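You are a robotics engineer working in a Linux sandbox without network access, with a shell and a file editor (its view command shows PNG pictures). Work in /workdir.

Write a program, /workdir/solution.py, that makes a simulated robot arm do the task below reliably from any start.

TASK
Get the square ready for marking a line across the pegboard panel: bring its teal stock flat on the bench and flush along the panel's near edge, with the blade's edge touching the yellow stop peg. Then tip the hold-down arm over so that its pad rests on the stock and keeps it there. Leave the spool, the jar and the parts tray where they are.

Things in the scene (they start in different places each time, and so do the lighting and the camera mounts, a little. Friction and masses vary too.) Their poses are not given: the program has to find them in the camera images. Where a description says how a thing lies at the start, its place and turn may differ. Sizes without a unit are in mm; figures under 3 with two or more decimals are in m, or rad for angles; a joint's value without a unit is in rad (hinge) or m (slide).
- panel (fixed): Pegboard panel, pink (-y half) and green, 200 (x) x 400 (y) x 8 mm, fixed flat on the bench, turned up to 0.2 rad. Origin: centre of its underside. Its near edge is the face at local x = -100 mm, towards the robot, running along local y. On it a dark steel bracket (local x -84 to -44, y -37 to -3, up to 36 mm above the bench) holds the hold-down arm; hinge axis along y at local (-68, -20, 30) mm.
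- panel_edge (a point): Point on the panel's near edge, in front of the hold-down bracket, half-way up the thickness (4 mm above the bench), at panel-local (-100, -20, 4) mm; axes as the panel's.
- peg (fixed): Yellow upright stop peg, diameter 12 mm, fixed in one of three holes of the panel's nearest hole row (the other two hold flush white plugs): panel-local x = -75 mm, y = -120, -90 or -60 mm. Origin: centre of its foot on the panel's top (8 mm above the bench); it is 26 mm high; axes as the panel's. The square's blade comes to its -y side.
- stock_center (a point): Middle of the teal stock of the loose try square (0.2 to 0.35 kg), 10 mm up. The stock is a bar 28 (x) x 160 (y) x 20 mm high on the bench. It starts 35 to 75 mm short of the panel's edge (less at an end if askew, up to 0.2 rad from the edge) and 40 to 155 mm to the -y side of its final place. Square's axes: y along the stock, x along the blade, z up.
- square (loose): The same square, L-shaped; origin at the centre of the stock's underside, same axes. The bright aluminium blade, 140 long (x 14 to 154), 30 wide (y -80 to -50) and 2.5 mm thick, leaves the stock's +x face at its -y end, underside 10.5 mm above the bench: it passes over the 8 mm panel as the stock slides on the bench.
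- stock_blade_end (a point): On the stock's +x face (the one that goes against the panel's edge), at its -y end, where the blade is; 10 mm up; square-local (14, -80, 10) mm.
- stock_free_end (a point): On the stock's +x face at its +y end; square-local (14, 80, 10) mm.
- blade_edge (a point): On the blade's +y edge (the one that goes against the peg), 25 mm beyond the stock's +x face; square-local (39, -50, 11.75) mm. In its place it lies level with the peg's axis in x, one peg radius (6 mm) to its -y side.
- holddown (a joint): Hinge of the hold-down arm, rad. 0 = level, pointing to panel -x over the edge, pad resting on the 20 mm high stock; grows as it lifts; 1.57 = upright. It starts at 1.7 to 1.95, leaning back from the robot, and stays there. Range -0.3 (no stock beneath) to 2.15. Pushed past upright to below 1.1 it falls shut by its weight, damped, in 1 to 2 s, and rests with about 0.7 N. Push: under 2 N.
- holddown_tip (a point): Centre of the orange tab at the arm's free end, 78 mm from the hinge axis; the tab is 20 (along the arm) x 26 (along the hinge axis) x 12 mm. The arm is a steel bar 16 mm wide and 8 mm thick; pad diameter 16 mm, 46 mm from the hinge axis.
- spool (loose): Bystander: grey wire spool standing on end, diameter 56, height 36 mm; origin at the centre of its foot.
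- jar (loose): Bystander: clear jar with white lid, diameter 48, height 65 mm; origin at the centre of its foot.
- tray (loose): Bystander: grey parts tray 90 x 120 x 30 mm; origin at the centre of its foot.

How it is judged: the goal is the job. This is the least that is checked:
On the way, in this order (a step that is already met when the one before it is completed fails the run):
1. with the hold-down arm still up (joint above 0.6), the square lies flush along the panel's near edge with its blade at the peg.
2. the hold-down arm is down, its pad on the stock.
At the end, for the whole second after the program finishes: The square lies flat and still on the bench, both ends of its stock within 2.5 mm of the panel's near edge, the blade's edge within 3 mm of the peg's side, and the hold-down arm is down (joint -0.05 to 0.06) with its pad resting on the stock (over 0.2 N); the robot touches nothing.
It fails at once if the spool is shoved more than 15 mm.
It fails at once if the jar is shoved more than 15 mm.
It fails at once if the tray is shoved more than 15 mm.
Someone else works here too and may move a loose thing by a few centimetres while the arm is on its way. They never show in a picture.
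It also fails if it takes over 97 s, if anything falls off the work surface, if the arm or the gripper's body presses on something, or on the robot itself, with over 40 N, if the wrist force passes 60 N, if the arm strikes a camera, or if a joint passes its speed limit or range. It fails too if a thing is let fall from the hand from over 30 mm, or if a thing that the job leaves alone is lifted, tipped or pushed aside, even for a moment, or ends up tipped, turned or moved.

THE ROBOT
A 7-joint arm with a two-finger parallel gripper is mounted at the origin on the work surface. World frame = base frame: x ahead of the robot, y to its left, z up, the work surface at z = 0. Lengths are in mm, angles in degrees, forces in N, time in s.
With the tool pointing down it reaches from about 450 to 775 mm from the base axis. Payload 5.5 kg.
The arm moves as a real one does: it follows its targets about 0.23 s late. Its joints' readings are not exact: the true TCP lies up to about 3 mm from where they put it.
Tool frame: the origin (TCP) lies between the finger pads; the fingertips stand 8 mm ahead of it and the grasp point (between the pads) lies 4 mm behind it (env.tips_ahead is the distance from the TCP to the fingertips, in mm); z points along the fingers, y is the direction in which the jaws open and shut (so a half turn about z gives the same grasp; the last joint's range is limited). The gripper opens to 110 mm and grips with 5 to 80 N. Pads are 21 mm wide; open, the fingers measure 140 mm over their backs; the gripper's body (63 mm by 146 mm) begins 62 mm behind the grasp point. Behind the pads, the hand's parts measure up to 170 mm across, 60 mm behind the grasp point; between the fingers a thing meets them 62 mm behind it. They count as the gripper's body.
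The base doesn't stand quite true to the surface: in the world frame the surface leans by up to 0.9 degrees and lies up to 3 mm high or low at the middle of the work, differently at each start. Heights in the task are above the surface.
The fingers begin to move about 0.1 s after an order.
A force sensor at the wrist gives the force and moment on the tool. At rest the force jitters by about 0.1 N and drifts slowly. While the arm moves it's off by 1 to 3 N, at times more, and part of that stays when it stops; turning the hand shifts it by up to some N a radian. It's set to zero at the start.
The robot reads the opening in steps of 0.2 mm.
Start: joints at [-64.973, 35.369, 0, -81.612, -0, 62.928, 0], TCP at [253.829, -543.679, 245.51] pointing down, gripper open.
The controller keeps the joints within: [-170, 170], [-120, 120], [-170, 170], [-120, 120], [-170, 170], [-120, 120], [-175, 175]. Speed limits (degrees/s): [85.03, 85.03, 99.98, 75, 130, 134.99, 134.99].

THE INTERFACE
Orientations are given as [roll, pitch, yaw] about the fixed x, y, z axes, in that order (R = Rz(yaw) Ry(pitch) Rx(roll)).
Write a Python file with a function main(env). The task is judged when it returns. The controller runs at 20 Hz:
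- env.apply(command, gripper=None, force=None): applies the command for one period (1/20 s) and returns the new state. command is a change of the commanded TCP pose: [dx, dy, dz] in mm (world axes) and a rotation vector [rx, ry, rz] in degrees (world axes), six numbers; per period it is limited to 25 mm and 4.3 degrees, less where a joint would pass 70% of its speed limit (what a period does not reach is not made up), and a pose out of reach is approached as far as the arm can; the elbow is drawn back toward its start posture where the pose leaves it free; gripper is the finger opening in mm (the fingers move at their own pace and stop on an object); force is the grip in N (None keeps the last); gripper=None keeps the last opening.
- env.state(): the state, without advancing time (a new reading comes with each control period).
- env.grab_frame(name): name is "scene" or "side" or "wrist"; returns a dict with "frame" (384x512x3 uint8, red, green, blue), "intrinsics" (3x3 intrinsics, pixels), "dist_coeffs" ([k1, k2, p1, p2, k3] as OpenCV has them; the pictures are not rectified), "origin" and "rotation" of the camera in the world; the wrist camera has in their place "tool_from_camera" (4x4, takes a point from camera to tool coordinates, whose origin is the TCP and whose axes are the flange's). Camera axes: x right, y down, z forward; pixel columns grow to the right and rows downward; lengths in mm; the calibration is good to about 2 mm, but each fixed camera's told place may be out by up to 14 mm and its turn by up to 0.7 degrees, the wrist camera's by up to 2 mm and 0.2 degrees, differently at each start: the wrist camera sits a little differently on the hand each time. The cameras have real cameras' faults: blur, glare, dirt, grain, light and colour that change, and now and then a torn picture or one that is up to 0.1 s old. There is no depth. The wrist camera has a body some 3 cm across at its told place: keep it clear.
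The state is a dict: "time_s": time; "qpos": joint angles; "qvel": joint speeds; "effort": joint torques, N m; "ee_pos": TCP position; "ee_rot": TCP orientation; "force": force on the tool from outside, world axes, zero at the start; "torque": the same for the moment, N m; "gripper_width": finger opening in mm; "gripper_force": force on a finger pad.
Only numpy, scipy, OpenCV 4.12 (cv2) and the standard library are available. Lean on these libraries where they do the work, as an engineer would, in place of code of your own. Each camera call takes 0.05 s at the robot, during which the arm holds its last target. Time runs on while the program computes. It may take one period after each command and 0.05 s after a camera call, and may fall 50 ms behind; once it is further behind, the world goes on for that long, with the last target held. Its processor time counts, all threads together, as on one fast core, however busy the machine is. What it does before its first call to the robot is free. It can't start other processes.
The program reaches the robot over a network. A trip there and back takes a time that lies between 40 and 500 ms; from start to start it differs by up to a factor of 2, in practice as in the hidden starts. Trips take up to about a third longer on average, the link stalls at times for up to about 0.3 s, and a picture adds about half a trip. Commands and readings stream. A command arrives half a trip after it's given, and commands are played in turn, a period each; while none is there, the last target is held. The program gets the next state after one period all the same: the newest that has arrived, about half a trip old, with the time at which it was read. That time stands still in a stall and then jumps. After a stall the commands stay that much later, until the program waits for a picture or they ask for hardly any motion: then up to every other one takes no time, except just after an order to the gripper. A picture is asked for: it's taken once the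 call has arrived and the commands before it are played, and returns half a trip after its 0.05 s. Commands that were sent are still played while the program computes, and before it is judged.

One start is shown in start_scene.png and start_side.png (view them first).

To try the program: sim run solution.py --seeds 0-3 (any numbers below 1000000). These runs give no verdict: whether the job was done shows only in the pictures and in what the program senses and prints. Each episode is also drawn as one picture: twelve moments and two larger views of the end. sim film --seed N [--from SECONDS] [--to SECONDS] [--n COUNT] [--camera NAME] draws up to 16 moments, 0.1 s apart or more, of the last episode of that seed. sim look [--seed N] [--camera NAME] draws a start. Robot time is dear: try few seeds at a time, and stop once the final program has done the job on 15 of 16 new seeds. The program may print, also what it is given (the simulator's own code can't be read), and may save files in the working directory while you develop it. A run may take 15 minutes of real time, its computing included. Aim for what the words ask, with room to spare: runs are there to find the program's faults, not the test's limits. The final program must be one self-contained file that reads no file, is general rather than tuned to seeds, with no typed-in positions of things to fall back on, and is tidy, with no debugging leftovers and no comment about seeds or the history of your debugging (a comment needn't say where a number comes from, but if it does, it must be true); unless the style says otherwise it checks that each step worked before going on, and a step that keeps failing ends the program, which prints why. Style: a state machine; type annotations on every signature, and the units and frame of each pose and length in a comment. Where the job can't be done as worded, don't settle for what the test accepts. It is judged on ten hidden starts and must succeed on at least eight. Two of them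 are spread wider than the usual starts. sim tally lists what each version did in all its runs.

View /workdir/start_scene.png

View /workdir/start_side.png

```bash
cd /workdir; ls -la; sim --help; sim run --help; sim look --help; sim film --help; python3 -V; nproc
```

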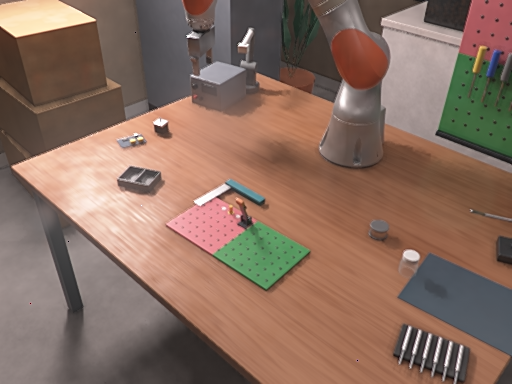

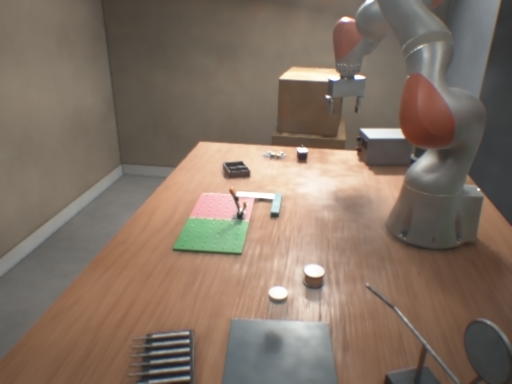

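```text
total 432
drwxr-xr-x  3 agent agent   4096 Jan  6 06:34 .
drwxr-xr-x 23 root  root    4096 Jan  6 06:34 ..
drwxr-xr-x  2 agent agent   4096 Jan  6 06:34 pics
-rw-r--r--  1 agent agent 241087 Jan  1  1970 start_scene.png
-rw-r--r--  1 agent agent 187864 Jan  1  1970 start_side.png
usage: sim [-h] {run,look,film,tally} ...

positional arguments:
  {run,look,film,tally}

options:
  -h, --help            show this help message and exit
usage: sim run [-h] [--seeds SEEDS] [--film] program

positional arguments:
  program

options:
  -h, --help     show this help message and exit
  --seeds SEEDS
  --film
usage: sim look [-h] [--seed SEED] [--camera CAMERA]

options:
  -h, --help       show this help message and exit
  --seed SEED
  --camera CAMERA
usage: sim film [-h] [--seed SEED] [--from START] [--to STOP] [--n N]
                [--camera CAMERA]

options:
  -h, --help       show this help message and exit
  --seed SEED
  --from START
  --to STOP
  --n N
  --camera CAMERA
Python 3.13.15
4
```

```bash
cd /workdir; ls pics; sim look --seed 1; sim look --seed 2 --camera wrist; sim look --seed 3 --camera scene; sim tally; ls pics; python3 -c "import numpy,scipy,cv2;print(numpy.__version__,scipy.__version__,cv2.__version__)"; pip list 2>/dev/null
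```

```text
picture: /workdir/pics/look_1.png
picture: /workdir/pics/look_2.png
picture: /workdir/pics/look_3.png
no runs yet
look_1.png
look_2.png
look_3.png
2.3.5 1.16.1 4.12.0
```

View /workdir/pics/look_1.png

View /workdir/pics/look_2.png

View /workdir/pics/look_3.png

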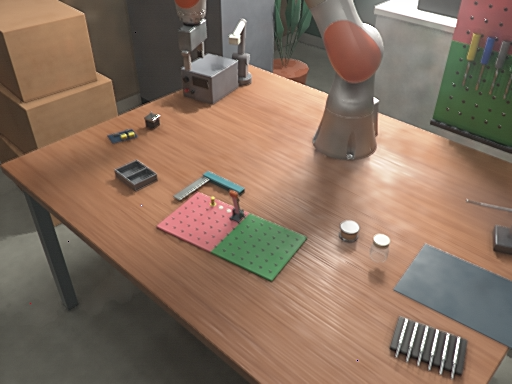

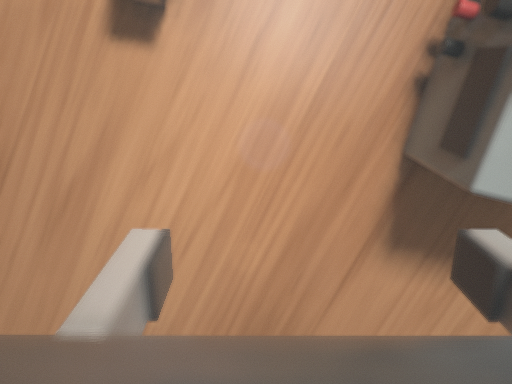

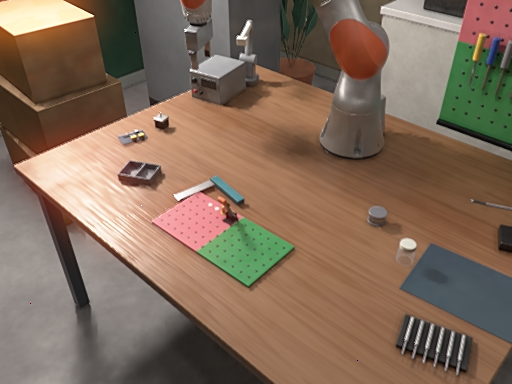

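```bash
cd /workdir; mkdir -p dev; cat > dev/probe.py <<'E'
import numpy as np, cv2, pickle
np.set_printoptions(precision=3,suppress=True)
def main(env):
    s=env.state(); print(s); print([a for a in dir(env) if not a.startswith('_')])
    o={}
    for n in ['scene','side','wrist']:
        f=env.grab_frame(n); o[n]=f
        print(n,{k:v for k,v in f.items() if k!='frame'}, env.state()['time_s'])
    pickle.dump(o,open('/workdir/dev/probe.pkl','wb'))
E
sim run dev/probe.py --seeds 1
```

```text
seed 1: ran (2.02 s)
  peaks (forces smoothed over 0.04 s; joint_speed as a share of its limit): {'wrist_N': 0.02, 'joint_speed': 0.0}
  printed:
    {'time_s': 0.0, 'qpos': array([-64.973,  35.369,   0.   , -81.613,   0.   ,  62.929,  -0.001]), 'qvel': array([-0.183, -0.008,  0.236,  0.186,  0.145,  0.179,  0.095]), 'effort': array([  0.702, -59.832,  -0.163,  24.793,  -0.604,  -0.005,   0.012]), 'ee_pos': array([ 253.83 , -543.663,  245.495]), 'ee_rot': array([179.999,   0.089, 115.028]), 'force': array([0., 0., 0.]), 'torque': array([ 0.002, -0.005,  0.001]), 'gripper_force': 0.0, 'gripper_width': 110.432}
    ['Unreachable', 'apply', 'grab_frame', 'state', 'tips_ahead']
    scene {'intrinsics': array([[493.333,   0.   , 255.5  ],
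           [  0.   , 493.333, 191.5  ],
           [  0.   ,   0.   ,   1.   ]]), 'dist_coeffs': array([0., 0., 0., 0., 0.]), 'origin': array([1421.117,  832.279,  953.882]), 'rotation': array([-126.852,   -0.93 ,  132.797])} 0.175
    side {'intrinsics': array([[428.312,   0.   , 255.5  ],
           [  0.   , 428.312, 191.5  ],
           [  0.   ,   0.   ,   1.   ]]), 'dist_coeffs': array([0., 0., 0., 0., 0.]), 'origin': array([ 394.907, 1274.963,  649.455]), 'rotation': array([-114.116,    0.272, -173.307])} 0.4167
    wrist {'intrinsics': array([[391.672,   0.   , 253.028],
           [  0.   , 391.672, 173.652],
           [  0.   ,   0.   ,   1.   ]]), 'dist_coeffs': array([0., 0., 0., 0., 0.]), 'tool_from_camera': array([[   0.   ,    0.96 ,    0.279,  -71.89 ],
           [  -1.   ,    0.001,   -0.002,   21.476],
           [  -0.002,   -0.279,    0.96 , -129.476],
           [   0.   ,    0.   ,    0.   ,    1.   ]])} 0.6583
1 run
```

```bash
cd /workdir; cat > dev/c.py <<'E'
import numpy as np, cv2, pickle
from scipy.spatial.transform import Rotation as R
o=pickle.load(open('dev/probe.pkl','rb'))
f=o['scene']
def bp(u,v,z=0):
    d=R.from_euler('xyz',f['rotation'],degrees=True).apply(np.linalg.inv(f['intrinsics'])@[u,v,1]); return (f['origin']+d*(z-f['origin'][2])/d[2]).round()
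for n,p in dict(a=(157,227),b=(273,279),c=(306,237),stock=(224,184),tray=(136,178),spool=(349,236),jar=(380,256),psu=(210,100)).items(): print(n,bp(*p))
E
python3 dev/c.py
cat > dev/probe2.py <<'E'
import numpy as np, cv2, pickle, time
from scipy.spatial.transform import Rotation as R
np.set_printoptions(precision=2,suppress=True,linewidth=200)
def main(env):
    s=env.state(); P=[np.array(s['ee_pos']),R.from_euler('xyz',s['ee_rot'],degrees=True)]
    def go(p,r,T):
        n=int(T*20); dp=np.array(p)-P[0]; dr=(r*P[1].inv()).as_rotvec(degrees=True)
        u=np.linspace(0,1,n+1); u=np.diff(u*u*(3-2*u))
        for k in u: env.apply(np.r_[dp*k,dr*k])
        P[0]=np.array(p,float);P[1]=r
        for k in range(16): s=env.apply(np.zeros(6))
        print(s['time_s'],s['ee_pos']-P[0],s['ee_rot'],s['force'],s['qpos'])
    D=lambda yaw=180,t=0: R.from_euler('z',yaw-180,degrees=True)*R.from_euler('y',-t,degrees=True)*R.from_euler('xyz',[180,0,180],degrees=True)
    o=[]
    def pic(n):
        f=env.grab_frame(n); f['state']=env.state(); f['name']=n; o.append(f)
    pic('scene');pic('side')
    go([540,-90,300],D(180,10),3); pic('wrist')
    go([550,-90,170],D(180,10),1.5); pic('wrist'); pic('wrist')
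    go([560,-90,170],D(180,0),1); pic('wrist')
    pickle.dump(o,open('/workdir/dev/d_%d.pkl'%(abs(int(o[0]['origin'][0]*1000))%100000),'wb'))
E
sim run dev/probe2.py --seeds 1-4; ls dev pics
```

```text
a [ 804. -111.    0.]
b [724. 270.   0.]
c [536. 232.  -0.]
stock [ 518. -123.   -0.]
tray [ 698. -358.    0.]
spool [446. 319.   0.]
jar [455. 428.   0.]
psu [ 134. -604.    0.]
seed 1: ran (10.62 s)
  peaks (forces smoothed over 0.04 s; joint_speed as a share of its limit): {'wrist_N': 0.72, 'joint_speed': 0.25}
  printed:
    4.2167 [-0.06 -0.07 -0.02] [-180.     10.    179.99] [0.14 0.92 0.04] [-21.15  20.59  13.64 -97.09  -4.06  53.02  -6.6 ]
    6.7583 [-0.01 -0.02  0.05] [-180.   10. -180.] [0.2  1.08 0.27] [ -14.72   31.82    5.95 -101.94   -2.38   36.54   -8.14]
    9.0167 [ 0.   -0.04  0.01] [-180.      0.01  180.  ] [0.19 1.02 0.04] [-10.94  37.24   2.56 -91.27  -1.98  51.52  -7.66]
seed 2: ran (10.51 s)
  peaks (forces smoothed over 0.04 s; joint_speed as a share of its limit): {'wrist_N': 0.73, 'joint_speed': 0.25}
  printed:
    4.175 [-0.04 -0.05 -0.01] [180.    10.   179.99] [-0.15  0.16  0.2 ] [-21.13  20.59  13.6  -97.09  -4.04  53.01  -6.61]
    6.7 [-0.03 -0.01  0.06] [180.  10. 180.] [0.06 0.1  0.02] [ -14.72   31.81    5.94 -101.95   -2.37   36.54   -8.15]
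    8.9333 [-0.03 -0.03  0.02] [180.     0.01 180.  ] [ 0.09  0.19 -0.06] [-10.93  37.24   2.55 -91.27  -1.97  51.52  -7.67]
seed 3: ran (10.77 s)
  peaks (forces smoothed over 0.04 s; joint_speed as a share of its limit): {'wrist_N': 0.73, 'joint_speed': 0.25}
  printed:
    4.2417 [-0.06 -0.07 -0.03] [-180.     10.    179.99] [-0.32  0.1  -0.21] [-21.27  20.6   13.79 -97.09  -4.13  53.02  -6.54]
    6.825 [-0.02  0.    0.05] [-180.   10.  180.] [-0.39  0.08 -0.06] [ -14.74   31.82    5.97 -101.94   -2.4    36.54   -8.12]
    9.1417 [-0.   -0.02  0.02] [-180.      0.01  180.  ] [-0.46  0.03 -0.34] [-10.95  37.24   2.57 -91.27  -1.99  51.52  -7.66]
seed 4: ran (10.45 s)
  peaks (forces smoothed over 0.04 s; joint_speed as a share of its limit): {'wrist_N': 0.73, 'joint_speed': 0.25}
  printed:
    3.9667 [-0.08 -0.09 -0.02] [180.     9.99 179.98] [ 0.65 -0.13 -0.08] [-21.53  20.62  14.12 -97.09  -4.29  53.03  -6.41]
    6.775 [0.01 0.01 0.05] [-180.   10.  180.] [ 0.58 -0.3   0.23] [ -14.68   31.81    5.9  -101.94   -2.33   36.54   -8.17]
    8.925 [-0.02 -0.03 -0.  ] [-180.    0.  180.] [ 0.69 -0.21 -0.02] [-10.91  37.25   2.53 -91.27  -1.96  51.53  -7.68]
seed 1 drawn, picture: /workdir/pics/film_5_1.png
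seed 2 drawn, picture: /workdir/pics/film_5_2.png
seed 3 drawn, picture: /workdir/pics/film_5_3.png
seed 4 drawn, picture: /workdir/pics/film_5_4.png
4 run
dev:
c.py
d_17064.pkl
d_21116.pkl
d_27003.pkl
d_6655.pkl
probe.pkl
probe.py
probe2.py

pics:
film_5_1.png
film_5_2.png
film_5_3.png
film_5_4.png
look_1.png
look_2.png
look_3.png
```

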